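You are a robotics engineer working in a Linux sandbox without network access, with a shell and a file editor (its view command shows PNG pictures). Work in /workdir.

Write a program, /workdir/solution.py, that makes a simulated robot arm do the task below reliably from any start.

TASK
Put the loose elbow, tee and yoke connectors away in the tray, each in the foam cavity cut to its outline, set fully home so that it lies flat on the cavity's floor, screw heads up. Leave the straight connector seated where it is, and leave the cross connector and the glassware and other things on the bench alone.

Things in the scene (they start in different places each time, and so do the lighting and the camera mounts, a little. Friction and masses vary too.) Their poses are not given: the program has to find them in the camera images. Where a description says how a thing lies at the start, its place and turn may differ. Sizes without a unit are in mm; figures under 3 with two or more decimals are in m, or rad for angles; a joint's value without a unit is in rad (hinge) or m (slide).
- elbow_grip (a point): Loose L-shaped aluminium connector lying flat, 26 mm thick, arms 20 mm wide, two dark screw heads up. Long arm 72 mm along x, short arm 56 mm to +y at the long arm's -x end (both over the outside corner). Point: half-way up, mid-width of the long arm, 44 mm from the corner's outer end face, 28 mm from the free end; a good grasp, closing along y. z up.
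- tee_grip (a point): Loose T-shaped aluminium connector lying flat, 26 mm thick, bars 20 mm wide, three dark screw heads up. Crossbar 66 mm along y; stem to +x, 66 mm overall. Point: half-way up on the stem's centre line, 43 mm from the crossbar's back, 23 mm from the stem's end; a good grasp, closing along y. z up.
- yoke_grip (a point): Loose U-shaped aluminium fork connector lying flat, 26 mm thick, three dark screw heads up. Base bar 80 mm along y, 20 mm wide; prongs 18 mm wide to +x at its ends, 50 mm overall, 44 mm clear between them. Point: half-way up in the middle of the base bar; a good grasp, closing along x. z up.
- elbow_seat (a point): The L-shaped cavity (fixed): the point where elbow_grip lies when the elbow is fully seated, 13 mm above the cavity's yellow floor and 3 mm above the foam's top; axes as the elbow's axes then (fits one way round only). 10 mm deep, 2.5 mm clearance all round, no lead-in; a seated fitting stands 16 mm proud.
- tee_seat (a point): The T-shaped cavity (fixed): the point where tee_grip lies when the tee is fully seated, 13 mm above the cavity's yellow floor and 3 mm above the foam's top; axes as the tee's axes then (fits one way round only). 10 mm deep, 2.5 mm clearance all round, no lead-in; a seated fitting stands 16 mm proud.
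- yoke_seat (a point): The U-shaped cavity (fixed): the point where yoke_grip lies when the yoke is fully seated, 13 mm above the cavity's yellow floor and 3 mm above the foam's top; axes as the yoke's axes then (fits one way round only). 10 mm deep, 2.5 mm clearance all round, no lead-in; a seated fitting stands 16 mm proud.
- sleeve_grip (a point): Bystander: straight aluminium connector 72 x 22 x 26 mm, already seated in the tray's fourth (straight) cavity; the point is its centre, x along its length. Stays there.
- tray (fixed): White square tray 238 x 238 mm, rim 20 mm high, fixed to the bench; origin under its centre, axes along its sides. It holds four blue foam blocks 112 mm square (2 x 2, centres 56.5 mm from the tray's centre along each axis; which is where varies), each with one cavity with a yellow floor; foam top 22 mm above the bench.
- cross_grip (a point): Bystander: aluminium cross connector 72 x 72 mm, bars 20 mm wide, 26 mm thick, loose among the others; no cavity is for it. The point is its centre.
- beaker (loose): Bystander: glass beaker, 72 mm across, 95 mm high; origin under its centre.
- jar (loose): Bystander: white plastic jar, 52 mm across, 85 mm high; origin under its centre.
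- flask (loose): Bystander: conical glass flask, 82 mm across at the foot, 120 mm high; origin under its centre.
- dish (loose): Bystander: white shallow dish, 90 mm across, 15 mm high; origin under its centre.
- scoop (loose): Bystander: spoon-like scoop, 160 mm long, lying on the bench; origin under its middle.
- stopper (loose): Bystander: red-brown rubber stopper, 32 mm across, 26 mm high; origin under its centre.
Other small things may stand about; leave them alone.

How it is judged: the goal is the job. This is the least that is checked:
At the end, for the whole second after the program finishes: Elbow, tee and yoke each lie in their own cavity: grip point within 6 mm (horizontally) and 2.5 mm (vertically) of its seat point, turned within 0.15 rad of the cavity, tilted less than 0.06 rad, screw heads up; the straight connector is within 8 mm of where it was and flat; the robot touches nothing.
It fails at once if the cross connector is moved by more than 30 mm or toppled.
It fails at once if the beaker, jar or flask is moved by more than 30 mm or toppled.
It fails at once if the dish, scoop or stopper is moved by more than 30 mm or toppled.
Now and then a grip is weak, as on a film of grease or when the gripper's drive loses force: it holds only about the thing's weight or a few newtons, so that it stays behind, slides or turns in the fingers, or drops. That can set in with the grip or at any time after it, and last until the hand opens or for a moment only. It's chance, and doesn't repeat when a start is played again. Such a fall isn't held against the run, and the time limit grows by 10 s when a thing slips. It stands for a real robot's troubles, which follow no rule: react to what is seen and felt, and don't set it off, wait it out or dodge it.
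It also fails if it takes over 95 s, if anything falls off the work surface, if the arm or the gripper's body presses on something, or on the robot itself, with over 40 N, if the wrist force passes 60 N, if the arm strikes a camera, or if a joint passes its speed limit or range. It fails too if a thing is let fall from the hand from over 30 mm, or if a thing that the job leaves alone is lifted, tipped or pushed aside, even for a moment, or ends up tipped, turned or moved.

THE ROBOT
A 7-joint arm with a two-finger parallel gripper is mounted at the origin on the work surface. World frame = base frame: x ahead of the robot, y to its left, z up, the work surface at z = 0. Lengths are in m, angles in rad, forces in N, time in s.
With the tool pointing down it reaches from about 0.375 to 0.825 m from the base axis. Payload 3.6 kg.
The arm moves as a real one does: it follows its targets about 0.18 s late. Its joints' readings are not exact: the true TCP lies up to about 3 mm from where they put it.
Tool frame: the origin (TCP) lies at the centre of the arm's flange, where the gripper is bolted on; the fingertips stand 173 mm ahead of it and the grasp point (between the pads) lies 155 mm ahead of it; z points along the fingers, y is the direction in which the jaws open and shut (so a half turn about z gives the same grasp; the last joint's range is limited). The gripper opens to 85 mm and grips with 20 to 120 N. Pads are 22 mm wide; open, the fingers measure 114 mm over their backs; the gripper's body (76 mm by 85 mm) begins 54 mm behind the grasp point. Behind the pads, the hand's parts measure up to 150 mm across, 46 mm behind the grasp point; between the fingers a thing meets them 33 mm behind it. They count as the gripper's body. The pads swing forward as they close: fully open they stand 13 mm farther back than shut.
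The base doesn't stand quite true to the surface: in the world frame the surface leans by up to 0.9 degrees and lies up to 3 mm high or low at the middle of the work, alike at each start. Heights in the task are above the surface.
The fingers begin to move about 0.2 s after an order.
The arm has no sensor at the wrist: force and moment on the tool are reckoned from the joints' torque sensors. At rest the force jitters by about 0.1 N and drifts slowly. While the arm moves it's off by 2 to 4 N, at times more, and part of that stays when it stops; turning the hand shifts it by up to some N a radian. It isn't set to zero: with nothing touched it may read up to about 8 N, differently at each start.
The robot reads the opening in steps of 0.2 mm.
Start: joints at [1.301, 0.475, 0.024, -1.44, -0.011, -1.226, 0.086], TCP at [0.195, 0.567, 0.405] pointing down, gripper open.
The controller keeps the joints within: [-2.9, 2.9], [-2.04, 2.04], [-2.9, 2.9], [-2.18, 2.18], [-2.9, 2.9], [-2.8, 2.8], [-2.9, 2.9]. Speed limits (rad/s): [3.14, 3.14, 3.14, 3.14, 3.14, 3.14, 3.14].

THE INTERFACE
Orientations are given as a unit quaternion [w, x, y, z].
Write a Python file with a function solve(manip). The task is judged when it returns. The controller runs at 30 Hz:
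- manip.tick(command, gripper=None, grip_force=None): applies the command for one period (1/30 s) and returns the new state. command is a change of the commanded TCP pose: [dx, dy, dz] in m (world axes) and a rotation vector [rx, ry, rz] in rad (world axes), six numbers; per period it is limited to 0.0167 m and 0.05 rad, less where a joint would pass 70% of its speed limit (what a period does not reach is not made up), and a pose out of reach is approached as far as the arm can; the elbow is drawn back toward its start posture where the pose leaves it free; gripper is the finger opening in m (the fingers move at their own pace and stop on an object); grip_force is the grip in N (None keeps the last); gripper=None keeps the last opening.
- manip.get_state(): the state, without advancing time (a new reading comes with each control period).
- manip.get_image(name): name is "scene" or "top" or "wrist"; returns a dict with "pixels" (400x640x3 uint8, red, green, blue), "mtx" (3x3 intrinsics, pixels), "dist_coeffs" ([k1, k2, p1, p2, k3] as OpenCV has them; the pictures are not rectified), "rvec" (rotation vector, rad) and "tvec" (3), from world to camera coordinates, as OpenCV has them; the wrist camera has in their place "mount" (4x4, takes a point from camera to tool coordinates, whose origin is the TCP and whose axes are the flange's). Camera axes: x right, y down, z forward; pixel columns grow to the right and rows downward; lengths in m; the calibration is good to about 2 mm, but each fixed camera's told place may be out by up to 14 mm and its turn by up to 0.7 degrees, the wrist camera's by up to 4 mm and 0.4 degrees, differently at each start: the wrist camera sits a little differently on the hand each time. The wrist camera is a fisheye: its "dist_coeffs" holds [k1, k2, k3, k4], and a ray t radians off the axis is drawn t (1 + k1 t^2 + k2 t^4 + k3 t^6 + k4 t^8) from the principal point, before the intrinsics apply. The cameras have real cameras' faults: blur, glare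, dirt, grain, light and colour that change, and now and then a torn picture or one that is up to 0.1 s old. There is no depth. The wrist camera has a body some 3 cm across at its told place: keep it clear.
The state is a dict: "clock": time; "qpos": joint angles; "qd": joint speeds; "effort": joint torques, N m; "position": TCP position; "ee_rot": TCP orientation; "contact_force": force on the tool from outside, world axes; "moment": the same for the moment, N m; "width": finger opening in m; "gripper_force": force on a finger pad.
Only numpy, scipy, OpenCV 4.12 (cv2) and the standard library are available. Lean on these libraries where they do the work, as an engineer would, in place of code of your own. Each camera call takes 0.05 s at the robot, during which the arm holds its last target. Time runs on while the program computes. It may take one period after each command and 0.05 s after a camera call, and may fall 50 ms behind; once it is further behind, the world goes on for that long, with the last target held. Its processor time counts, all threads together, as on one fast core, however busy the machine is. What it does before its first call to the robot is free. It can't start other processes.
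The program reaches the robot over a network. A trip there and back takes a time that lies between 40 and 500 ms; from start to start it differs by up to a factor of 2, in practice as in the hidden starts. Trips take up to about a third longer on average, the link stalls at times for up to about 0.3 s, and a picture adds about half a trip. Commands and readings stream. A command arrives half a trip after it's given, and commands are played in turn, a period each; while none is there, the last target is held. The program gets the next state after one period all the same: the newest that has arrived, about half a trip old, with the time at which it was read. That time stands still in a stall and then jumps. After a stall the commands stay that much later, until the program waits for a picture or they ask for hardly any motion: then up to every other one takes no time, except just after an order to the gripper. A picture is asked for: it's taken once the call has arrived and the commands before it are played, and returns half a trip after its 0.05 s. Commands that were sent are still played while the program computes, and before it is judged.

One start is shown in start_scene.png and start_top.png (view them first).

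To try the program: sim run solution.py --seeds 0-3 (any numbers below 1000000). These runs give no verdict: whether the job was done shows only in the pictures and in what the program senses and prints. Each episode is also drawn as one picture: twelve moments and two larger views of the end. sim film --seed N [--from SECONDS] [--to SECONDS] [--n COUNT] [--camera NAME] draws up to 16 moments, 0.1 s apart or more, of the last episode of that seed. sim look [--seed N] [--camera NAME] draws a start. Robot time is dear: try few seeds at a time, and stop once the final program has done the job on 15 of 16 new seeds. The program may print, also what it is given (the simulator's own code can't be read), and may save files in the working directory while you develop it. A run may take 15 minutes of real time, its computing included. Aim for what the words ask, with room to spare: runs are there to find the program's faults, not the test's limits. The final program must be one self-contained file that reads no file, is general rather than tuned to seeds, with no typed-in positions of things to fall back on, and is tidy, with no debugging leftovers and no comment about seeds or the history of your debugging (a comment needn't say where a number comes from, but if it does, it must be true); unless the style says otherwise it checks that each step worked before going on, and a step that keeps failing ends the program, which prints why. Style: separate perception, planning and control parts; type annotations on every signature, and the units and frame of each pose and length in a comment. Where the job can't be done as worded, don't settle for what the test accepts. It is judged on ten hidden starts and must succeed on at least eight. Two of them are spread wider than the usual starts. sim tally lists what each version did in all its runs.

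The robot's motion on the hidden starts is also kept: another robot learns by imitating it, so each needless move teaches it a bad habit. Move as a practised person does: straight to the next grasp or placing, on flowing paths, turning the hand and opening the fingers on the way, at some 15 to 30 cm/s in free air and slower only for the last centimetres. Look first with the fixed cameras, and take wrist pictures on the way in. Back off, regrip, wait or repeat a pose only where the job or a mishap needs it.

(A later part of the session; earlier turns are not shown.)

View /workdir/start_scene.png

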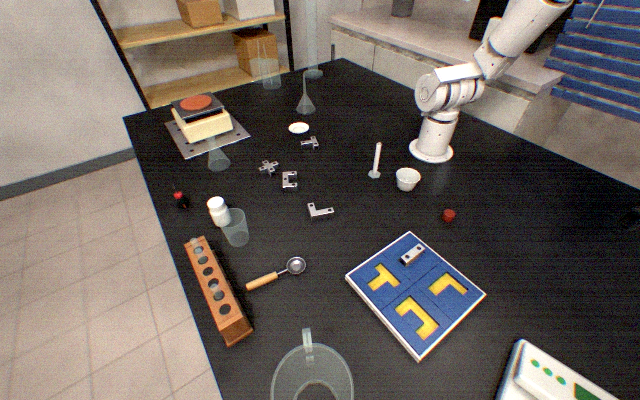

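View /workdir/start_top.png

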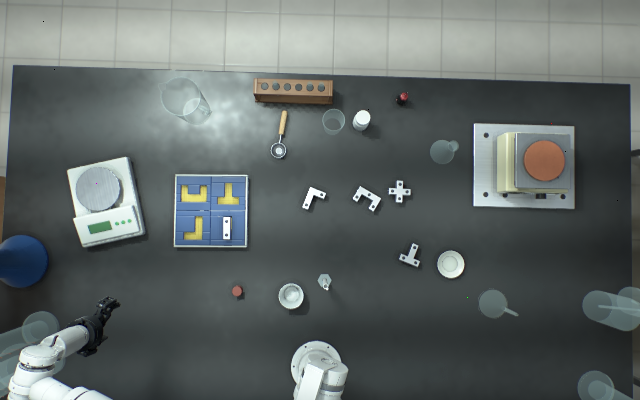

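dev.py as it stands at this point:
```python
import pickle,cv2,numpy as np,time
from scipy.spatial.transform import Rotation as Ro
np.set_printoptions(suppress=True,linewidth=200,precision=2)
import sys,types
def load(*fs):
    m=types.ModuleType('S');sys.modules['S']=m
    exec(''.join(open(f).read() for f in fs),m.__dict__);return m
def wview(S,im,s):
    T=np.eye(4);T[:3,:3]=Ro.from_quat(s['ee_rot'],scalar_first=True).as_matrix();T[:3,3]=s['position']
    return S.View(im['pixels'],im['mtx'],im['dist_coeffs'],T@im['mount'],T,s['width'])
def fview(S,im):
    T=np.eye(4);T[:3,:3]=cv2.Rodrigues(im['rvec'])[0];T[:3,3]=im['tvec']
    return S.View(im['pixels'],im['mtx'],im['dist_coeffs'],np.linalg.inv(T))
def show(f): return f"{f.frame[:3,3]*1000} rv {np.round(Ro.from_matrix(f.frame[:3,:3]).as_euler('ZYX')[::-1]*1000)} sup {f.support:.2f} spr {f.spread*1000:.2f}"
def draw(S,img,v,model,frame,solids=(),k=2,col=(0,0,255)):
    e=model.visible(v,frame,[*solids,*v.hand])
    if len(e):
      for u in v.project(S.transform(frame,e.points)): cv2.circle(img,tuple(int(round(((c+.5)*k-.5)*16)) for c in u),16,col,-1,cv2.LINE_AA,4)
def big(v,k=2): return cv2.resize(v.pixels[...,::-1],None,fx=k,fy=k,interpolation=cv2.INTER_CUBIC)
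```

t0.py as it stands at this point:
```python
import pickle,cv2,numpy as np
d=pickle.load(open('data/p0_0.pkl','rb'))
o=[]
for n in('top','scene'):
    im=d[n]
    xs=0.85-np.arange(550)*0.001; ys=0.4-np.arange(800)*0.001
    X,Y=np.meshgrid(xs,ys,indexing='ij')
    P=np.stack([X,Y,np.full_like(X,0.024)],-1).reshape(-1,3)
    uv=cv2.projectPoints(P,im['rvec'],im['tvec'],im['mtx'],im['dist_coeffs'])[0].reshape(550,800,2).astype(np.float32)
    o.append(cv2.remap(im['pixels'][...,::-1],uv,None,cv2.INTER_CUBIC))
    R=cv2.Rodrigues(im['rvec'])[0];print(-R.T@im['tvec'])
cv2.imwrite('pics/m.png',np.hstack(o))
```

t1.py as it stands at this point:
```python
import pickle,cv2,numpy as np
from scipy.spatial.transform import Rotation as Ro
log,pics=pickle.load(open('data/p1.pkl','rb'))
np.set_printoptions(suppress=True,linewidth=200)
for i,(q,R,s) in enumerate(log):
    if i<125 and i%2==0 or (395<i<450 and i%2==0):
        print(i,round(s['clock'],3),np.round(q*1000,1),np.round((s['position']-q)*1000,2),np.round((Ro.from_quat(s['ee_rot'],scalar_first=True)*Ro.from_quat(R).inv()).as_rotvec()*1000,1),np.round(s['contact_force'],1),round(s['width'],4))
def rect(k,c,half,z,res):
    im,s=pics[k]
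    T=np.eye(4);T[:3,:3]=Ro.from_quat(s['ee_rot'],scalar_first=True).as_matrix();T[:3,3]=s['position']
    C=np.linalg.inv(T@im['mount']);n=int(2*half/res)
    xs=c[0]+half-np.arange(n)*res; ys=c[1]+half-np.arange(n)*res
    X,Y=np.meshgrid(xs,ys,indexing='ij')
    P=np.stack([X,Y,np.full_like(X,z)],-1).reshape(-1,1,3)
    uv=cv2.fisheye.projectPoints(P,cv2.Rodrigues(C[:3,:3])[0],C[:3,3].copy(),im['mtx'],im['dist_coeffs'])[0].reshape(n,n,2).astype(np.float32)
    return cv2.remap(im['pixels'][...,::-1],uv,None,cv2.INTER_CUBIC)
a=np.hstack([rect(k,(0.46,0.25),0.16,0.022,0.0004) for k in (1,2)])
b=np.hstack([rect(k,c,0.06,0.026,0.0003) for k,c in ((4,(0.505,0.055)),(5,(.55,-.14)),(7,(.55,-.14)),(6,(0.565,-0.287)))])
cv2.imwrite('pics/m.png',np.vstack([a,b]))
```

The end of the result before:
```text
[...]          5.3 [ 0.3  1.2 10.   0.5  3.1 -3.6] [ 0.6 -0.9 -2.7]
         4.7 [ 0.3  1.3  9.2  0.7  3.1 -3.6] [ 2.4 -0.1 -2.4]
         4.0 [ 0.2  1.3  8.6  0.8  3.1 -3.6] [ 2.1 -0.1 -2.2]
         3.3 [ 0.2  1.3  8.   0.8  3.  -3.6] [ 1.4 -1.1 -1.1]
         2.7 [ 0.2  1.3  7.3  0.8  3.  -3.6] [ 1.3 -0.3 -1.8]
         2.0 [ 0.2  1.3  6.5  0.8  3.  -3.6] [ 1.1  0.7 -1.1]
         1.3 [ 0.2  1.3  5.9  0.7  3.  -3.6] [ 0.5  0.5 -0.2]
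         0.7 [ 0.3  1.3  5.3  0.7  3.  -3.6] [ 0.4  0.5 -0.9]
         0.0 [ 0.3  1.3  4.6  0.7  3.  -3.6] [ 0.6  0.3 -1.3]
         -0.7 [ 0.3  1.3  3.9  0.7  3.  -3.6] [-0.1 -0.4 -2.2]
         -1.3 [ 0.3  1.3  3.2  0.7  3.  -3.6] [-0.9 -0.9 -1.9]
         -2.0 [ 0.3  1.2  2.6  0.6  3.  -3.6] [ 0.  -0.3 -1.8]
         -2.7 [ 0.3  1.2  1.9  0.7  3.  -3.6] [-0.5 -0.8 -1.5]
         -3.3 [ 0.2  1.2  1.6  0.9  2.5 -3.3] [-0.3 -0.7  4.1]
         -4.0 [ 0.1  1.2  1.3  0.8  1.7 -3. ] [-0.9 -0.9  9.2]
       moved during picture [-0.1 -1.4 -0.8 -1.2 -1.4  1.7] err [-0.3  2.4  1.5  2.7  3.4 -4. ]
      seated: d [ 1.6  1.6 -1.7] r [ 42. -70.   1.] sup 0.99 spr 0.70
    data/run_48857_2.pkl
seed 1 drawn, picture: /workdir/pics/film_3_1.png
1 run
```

```bash
cd /workdir; cat > vn.py <<'E'
from dev import *
import sys,glob
S=load(*sorted(glob.glob('src/[a-d]_*.py')))
SH={s.name:s for s in S.LOOSE}
def notes(f):
    L=pickle.load(open(f,'rb'))
    for n in L['notes']: n['v']=S.View(*n['view']);n['sh']=SH[n['shape']]
    return L
if __name__=='__main__':
  L=notes(sys.argv[1]);O=[];N=L['notes']
  for i,n in enumerate(N):
    v=n['v']
    if n['tag']=='tray': draw(S,O[-1],v,S.tray_edges({SH[k]:n['seats'][k] for k in n['loose']}),n['frame'],[(N[i-1]['frame'],n['sh'].boxes)],col=(255,0,255));continue
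    I=big(v);draw(S,I,v,S.EDGES[n['sh']],n['frame']);O.append(I);cv2.putText(I,n['tag'],(340,130),0,.8,(0,255,0),2)
  O=[o[100:660,330:970] for o in O]
  while len(O)%3:O.append(O[0]*0)
  cv2.imwrite('pics/m.png',np.vstack([np.hstack(O[i:i+3]) for i in range(0,len(O),3)]))
E
python3 vn.py data/run_48857_2.pkl
```

View /workdir/pics/m.png

View /workdir/pics/film_3_1.png

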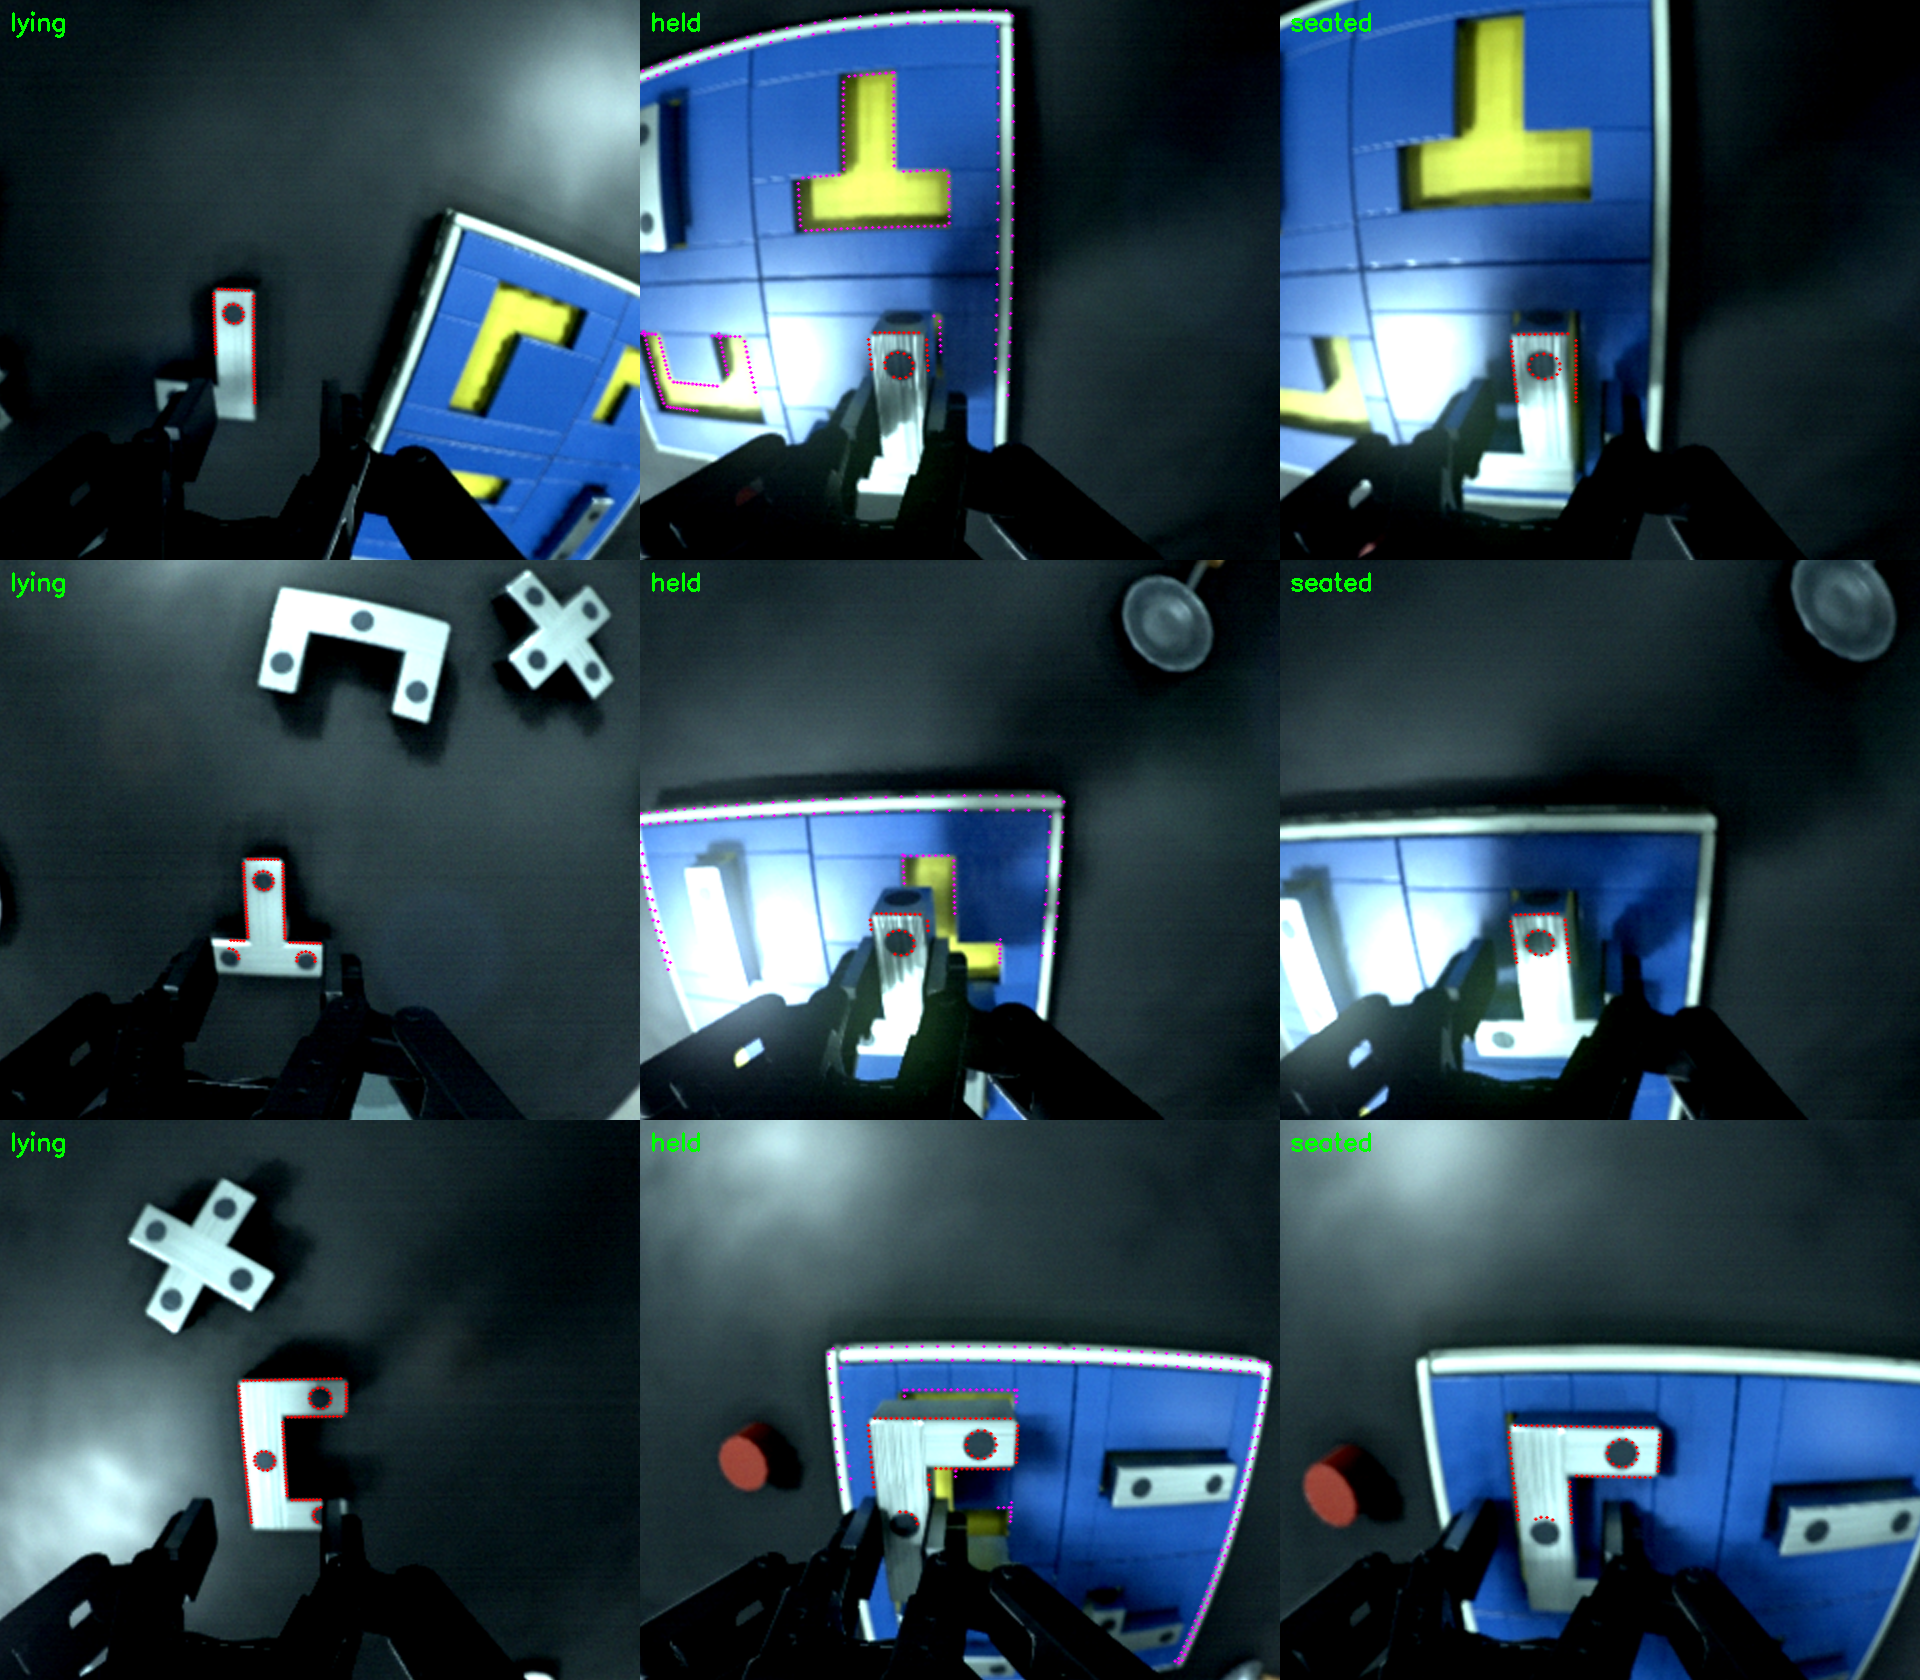

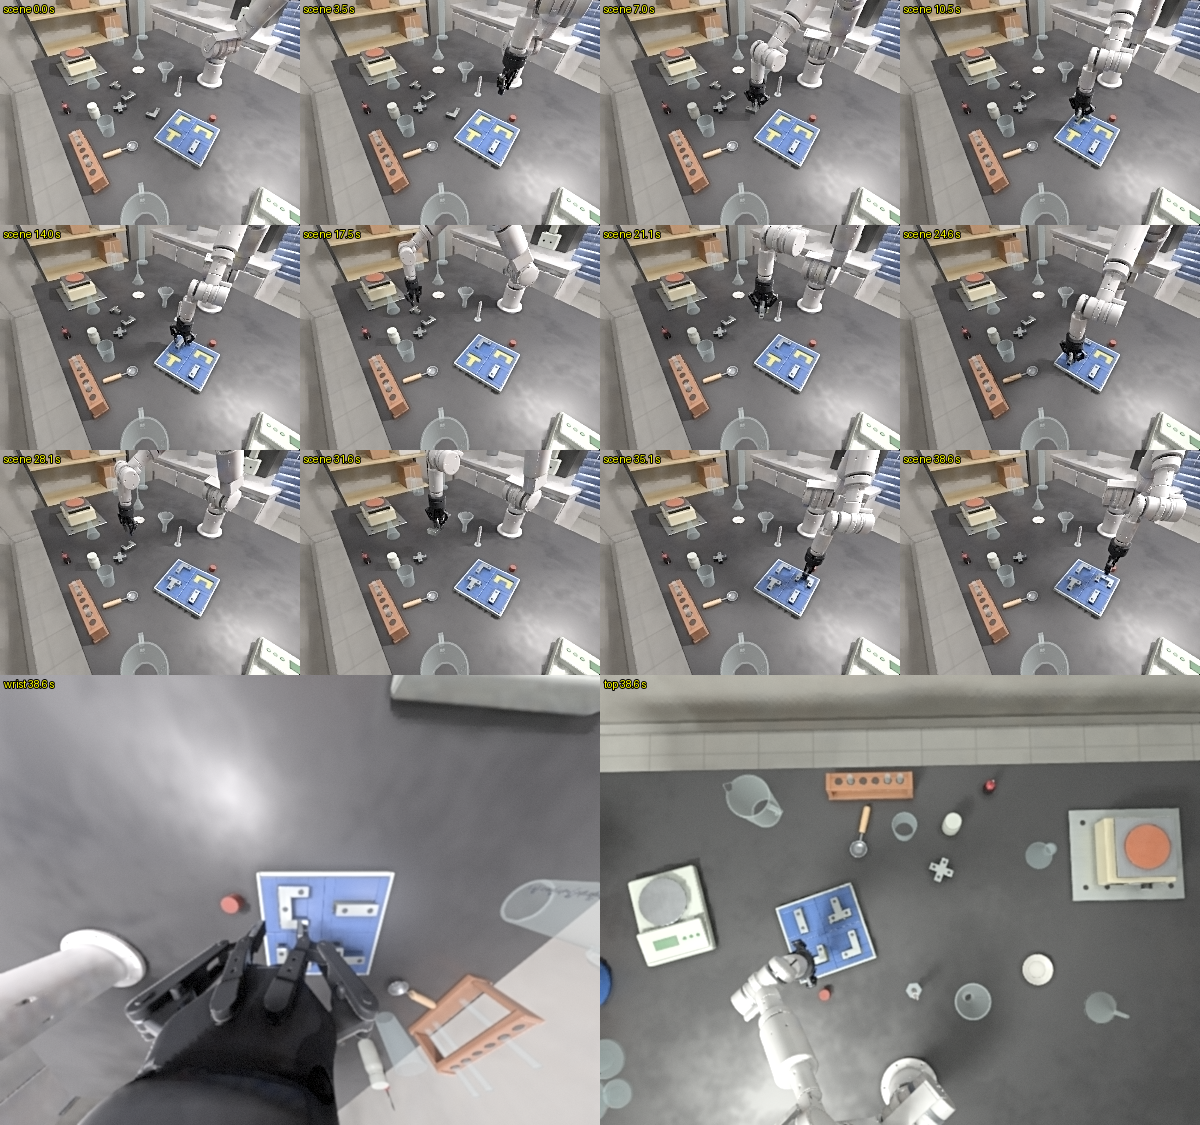

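```bash
cd /workdir; cat > t5.py <<'E'
from vn import *
L=notes('data/run_48857_2.pkl')
log,pics=pickle.load(open('data/p1.pkl','rb'))
O=[]
for v in (L['notes'][5]['v'],L['notes'][7]['v'],wview(S,*pics[2]),wview(S,*pics[1])):
    G=v.tool@np.array([[0,0,1,.012],[.00025,0,0,-.09],[0,-.00025,0,.19],[0,0,0,1]])
    I=v.flatten((255*(v.pixels[...,::-1]/255)**.5).astype(np.uint8),G,(720,480))
    for y in range(-80,81,10): cv2.line(I,((y+90)*4,0),((y+90)*4,480),(0,0,255) if y==0 else (0,120,0),1)
    for z in range(80,190,10): cv2.line(I,(0,(190-z)*4),(720,(190-z)*4),(0,120,0),1);cv2.putText(I,str(z),(0,(190-z)*4),0,.4,(0,255,255))
    cv2.putText(I,f'{v.opening*1000:.0f}',(600,30),0,.8,(0,255,255));O.append(I)
cv2.imwrite('pics/m.png',np.vstack([np.hstack(O[:2]),np.hstack(O[2:])]))
T=L['ticks'];z=np.cumsum([t[0][2] for t in T])+.403
print([round(t[2]['position'][2]-.173,3) for t in T[::12]])
k=L['images'][-1][4]
for i in range(k-24,k+6): s=T[i][2];print(round(s['clock'],2),round(z[i]*1000,1),round(s['position'][2]*1000,1),s['contact_force'].round(1),T[i][1],round(s['width'],4),round(s['gripper_force'],1))
k=L['images'][-3][4]
for i in range(k+20,k+56): s=T[i][2];print(round(s['clock'],2),round(z[i]*1000,1),round(s['position'][2]*1000,1),s['contact_force'].round(1),T[i][1],round(s['width'],4),round(s['gripper_force'],1))
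for im in L['images']: print(im[0],round(im[2]['clock'],2),round(im[3]['clock'],2),round(T[min(im[4]+3,len(T)-1)][2]['clock'],2))
b=S.survey([fview(S,L['images'][0][1])]);print(len(b.clutter))
I=np.zeros((700,1300,3),np.uint8)
for p in b.clutter: cv2.circle(I,(int(650-p[1]*1000),int(950-p[0]*1000)),2,(255,0,255),-1)
for t in T: p=t[2]['position'];cv2.circle(I,(int(650-p[1]*1000),int(950-p[0]*1000)),1,(0,255,0),-1)
cv2.imwrite('pics/m0.png',I)
E
python3 t5.py
```

View /workdir/pics/m.png

View /workdir/pics/m0.png

```text
[np.float64(0.23), np.float64(0.232), np.float64(0.232), np.float64(0.232), np.float64(0.232), np.float64(0.232), np.float64(0.234), np.float64(0.22), np.float64(0.152), np.float64(0.084), np.float64(0.067), np.float64(0.038), np.float64(0.016), np.float64(0.015), np.float64(0.03), np.float64(0.1), np.float64(0.166), np.float64(0.178), np.float64(0.178), np.float64(0.178), np.float64(0.178), np.float64(0.15), np.float64(0.081), np.float64(0.058), np.float64(0.049), np.float64(0.045), np.float64(0.041), np.float64(0.037), np.float64(0.033), np.float64(0.029), np.float64(0.028), np.float64(0.033), np.float64(0.096), np.float64(0.163), np.float64(0.178), np.float64(0.179), np.float64(0.176), np.float64(0.127), np.float64(0.072), np.float64(0.062), np.float64(0.021), np.float64(0.012), np.float64(0.012), np.float64(0.044), np.float64(0.122), np.float64(0.175), np.float64(0.179), np.float64(0.179), np.float64(0.177), np.float64(0.126), np.float64(0.065), np.float64(0.059), np.float64(0.048), np.float64(0.044), np.float64(0.04), np.float64(0.036), np.float64(0.032), np.float64(0.03), np.float64(0.027), np.float64(0.051), np.float64(0.126), np.float64(0.175), np.float64(0.178), np.float64(0.17), np.float64(0.109), np.float64(0.067), np.float64(0.051), np.float64(0.019), np.float64(0.016), np.float64(0.017), np.float64(0.068), np.float64(0.143), np.float64(0.176), np.float64(0.178), np.float64(0.177), np.float64(0.144), np.float64(0.08), np.float64(0.063),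 np.float64(0.046), np.float64(0.042), np.float64(0.038), np.float64(0.034), np.float64(0.031), np.float64(0.028), np.float64(0.035)]
35.38 202.8 207.4 [-0.1 -0.4 -2.2] None 0.0185 48.2
35.42 202.5 207.0 [-0.3 -0.9 -2. ] None 0.0185 48.2
35.45 202.1 206.7 [-0.9 -0.9 -1.9] None 0.0185 48.2
35.48 201.8 206.4 [-0.3 -0.3 -1.5] None 0.0185 48.2
35.51 201.5 206.1 [ 0.  -0.3 -1.8] None 0.0185 48.2
35.54 201.1 205.8 [-0.1 -0.2 -2.2] None 0.0185 48.2
35.58 200.8 205.4 [-0.5 -0.8 -1.5] None 0.0185 48.4
35.61 200.5 205.2 [-0.6 -0.7  1.2] None 0.0185 48.7
35.64 200.1 205.1 [-0.3 -0.7  4.1] None 0.0185 49.0
35.67 199.8 205.0 [-0.6 -0.8  6.1] None 0.0185 49.3
35.71 199.5 204.8 [-0.9 -0.9  9.2] None 0.0185 49.6
35.75 199.5 204.7 [-2.4 -1.7 13.1] 0.042 0.0185 50.0
35.77 199.5 204.6 [-3.2 -1.9 16. ] None 0.0185 50.3
35.81 199.5 204.5 [-4.  -2.5 20.3] None 0.0185 50.8
35.85 199.5 204.4 [-5.2 -2.9 25.6] None 0.0185 51.4
35.88 199.5 204.4 [-6.2 -3.6 29.8] None 0.0185 51.9
35.91 199.5 204.4 [-7.  -4.  32.1] None 0.0185 52.1
35.95 199.5 204.3 [-7.2 -3.8 33.4] None 0.0185 52.3
35.98 199.5 204.4 [-7.  -3.5 33. ] None 0.0185 52.2
36.01 199.5 204.3 [-7.2 -5.1 32. ] None 0.0185 52.1
36.04 199.5 204.3 [-3.  -3.5 21.1] None 0.019 34.6
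36.08 199.5 202.7 [-2.1  0.7 -2.2] None 0.0244 0.0
36.12 199.5 202.1 [ 1.3  1.3 -2.8] None 0.0292 0.0
36.15 199.5 201.9 [-0.1 -0.6 -1.1] None 0.0342 0.0
36.48 199.5 201.1 [ 0.1 -0.4 -0.8] None 0.042 0.0
36.52 199.8 201.1 [ 0.5 -0.8 -1.6] None 0.042 0.0
36.54 200.6 201.1 [ 0.5 -0.3 -1.3] None 0.042 0.0
36.58 202.0 201.1 [ 1.1 -0.8 -1.5] None 0.042 0.0
36.62 204.2 201.1 [ 0.9 -0.7 -1.5] None 0.042 0.0
36.65 207.3 201.1 [ 0.9 -0.7 -1.6] None 0.042 0.0
29.26 190.7 217.8 [-3.4 -1.4  0.3] None 0.042 0.0
29.29 189.3 214.4 [-4.8 -1.4  0.7] None 0.042 0.0
29.32 188.4 211.8 [-4.2 -2.8 -0.3] None 0.042 0.0
29.35 187.8 208.5 [-2.5 -2.5  0. ] None 0.042 0.0
29.39 187.5 204.5 [-3.  -2.  -1.4] None 0.042 0.0
29.42 187.4 202.3 [-1.5 -2.9 -1.4] None 0.042 0.0
29.46 187.4 199.0 [-1.7 -1.8  0.2] None 0.042 0.0
29.49 187.4 196.8 [-1.8 -0.7  2.1] 0.0 0.042 0.0
29.52 187.4 194.9 [-2.3 -1.4  1. ] None 0.042 0.0
29.56 187.4 193.3 [-1.  -0.7  0.7] None 0.042 0.0
29.59 187.4 192.1 [-1.5 -2.2 -0.9] None 0.042 0.0
29.62 187.4 191.2 [-2.7 -3.1 -0.5] None 0.042 0.0
29.65 187.4 190.7 [-2.8 -2.9  0.2] None 0.042 0.0
29.69 187.4 190.2 [-2.6 -2.  -0.4] None 0.042 0.0
29.73 187.4 189.8 [-2.8 -3.1 -0.3] None 0.042 0.0
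29.75 187.4 189.7 [-2.9 -3.  -0.6] None 0.042 0.0
29.79 187.4 189.5 [-3.1 -2.6 -0.7] None 0.0406 0.0
29.82 187.4 189.4 [-3.  -3.1 -0.9] None 0.0361 0.0
29.86 187.4 189.3 [-2.7 -3.  -0.8] None 0.0311 0.0
29.89 187.4 189.4 [-2.6 -3.  -1.3] None 0.0262 0.0
29.93 187.4 189.3 [-3.6 -2.8 -0.8] None 0.0212 0.2
29.95 187.4 189.6 [-2.8 -2.5 -2.8] None 0.0185 48.6
29.99 187.4 189.4 [-2.9 -0.8 12.2] None 0.0185 50.0
30.02 187.5 189.4 [-3.4 -1.8  7.4] None 0.0185 49.4
30.06 187.9 189.4 [-3.5 -1.9  9.1] None 0.0185 49.6
30.09 188.6 189.4 [-3.6 -1.6 11.6] None 0.0185 49.9
30.12 189.8 189.4 [-3.5 -1.4 12.1] None 0.0185 49.9
30.16 191.4 189.4 [-3.6 -1.3 11.9] None 0.0185 49.9
30.18 193.7 189.4 [-3.6 -1.2 12.5] None 0.0185 50.0
30.23 196.5 189.4 [-3.2 -1.  13.1] None 0.0185 50.1
30.25 200.0 189.4 [-3.4 -0.7 13.3] None 0.0185 50.1
30.29 204.1 189.4 [-3.3 -1.  13.9] None 0.0185 50.2
30.32 208.9 189.4 [-3.5 -0.6 13.5] None 0.0185 50.2
30.36 214.1 189.5 [-3.  -1.   5.5] None 0.0185 49.2
30.38 219.9 189.6 [-1.9 -1.1 -2. ] None 0.0185 48.3
30.43 226.0 190.2 [-0.2 -0.7 -4. ] None 0.0185 48.3
top 0.0 0.17 1.12
wrist 4.62 4.84 4.97
wrist 10.11 10.35 10.48
wrist 13.38 13.62 13.82
wrist 16.86 17.08 17.21
wrist 21.91 22.15 22.27
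wrist 25.18 25.41 25.63
wrist 28.33 28.55 28.69
wrist 33.19 33.42 33.54
wrist 36.15 36.38 36.58
7461
```

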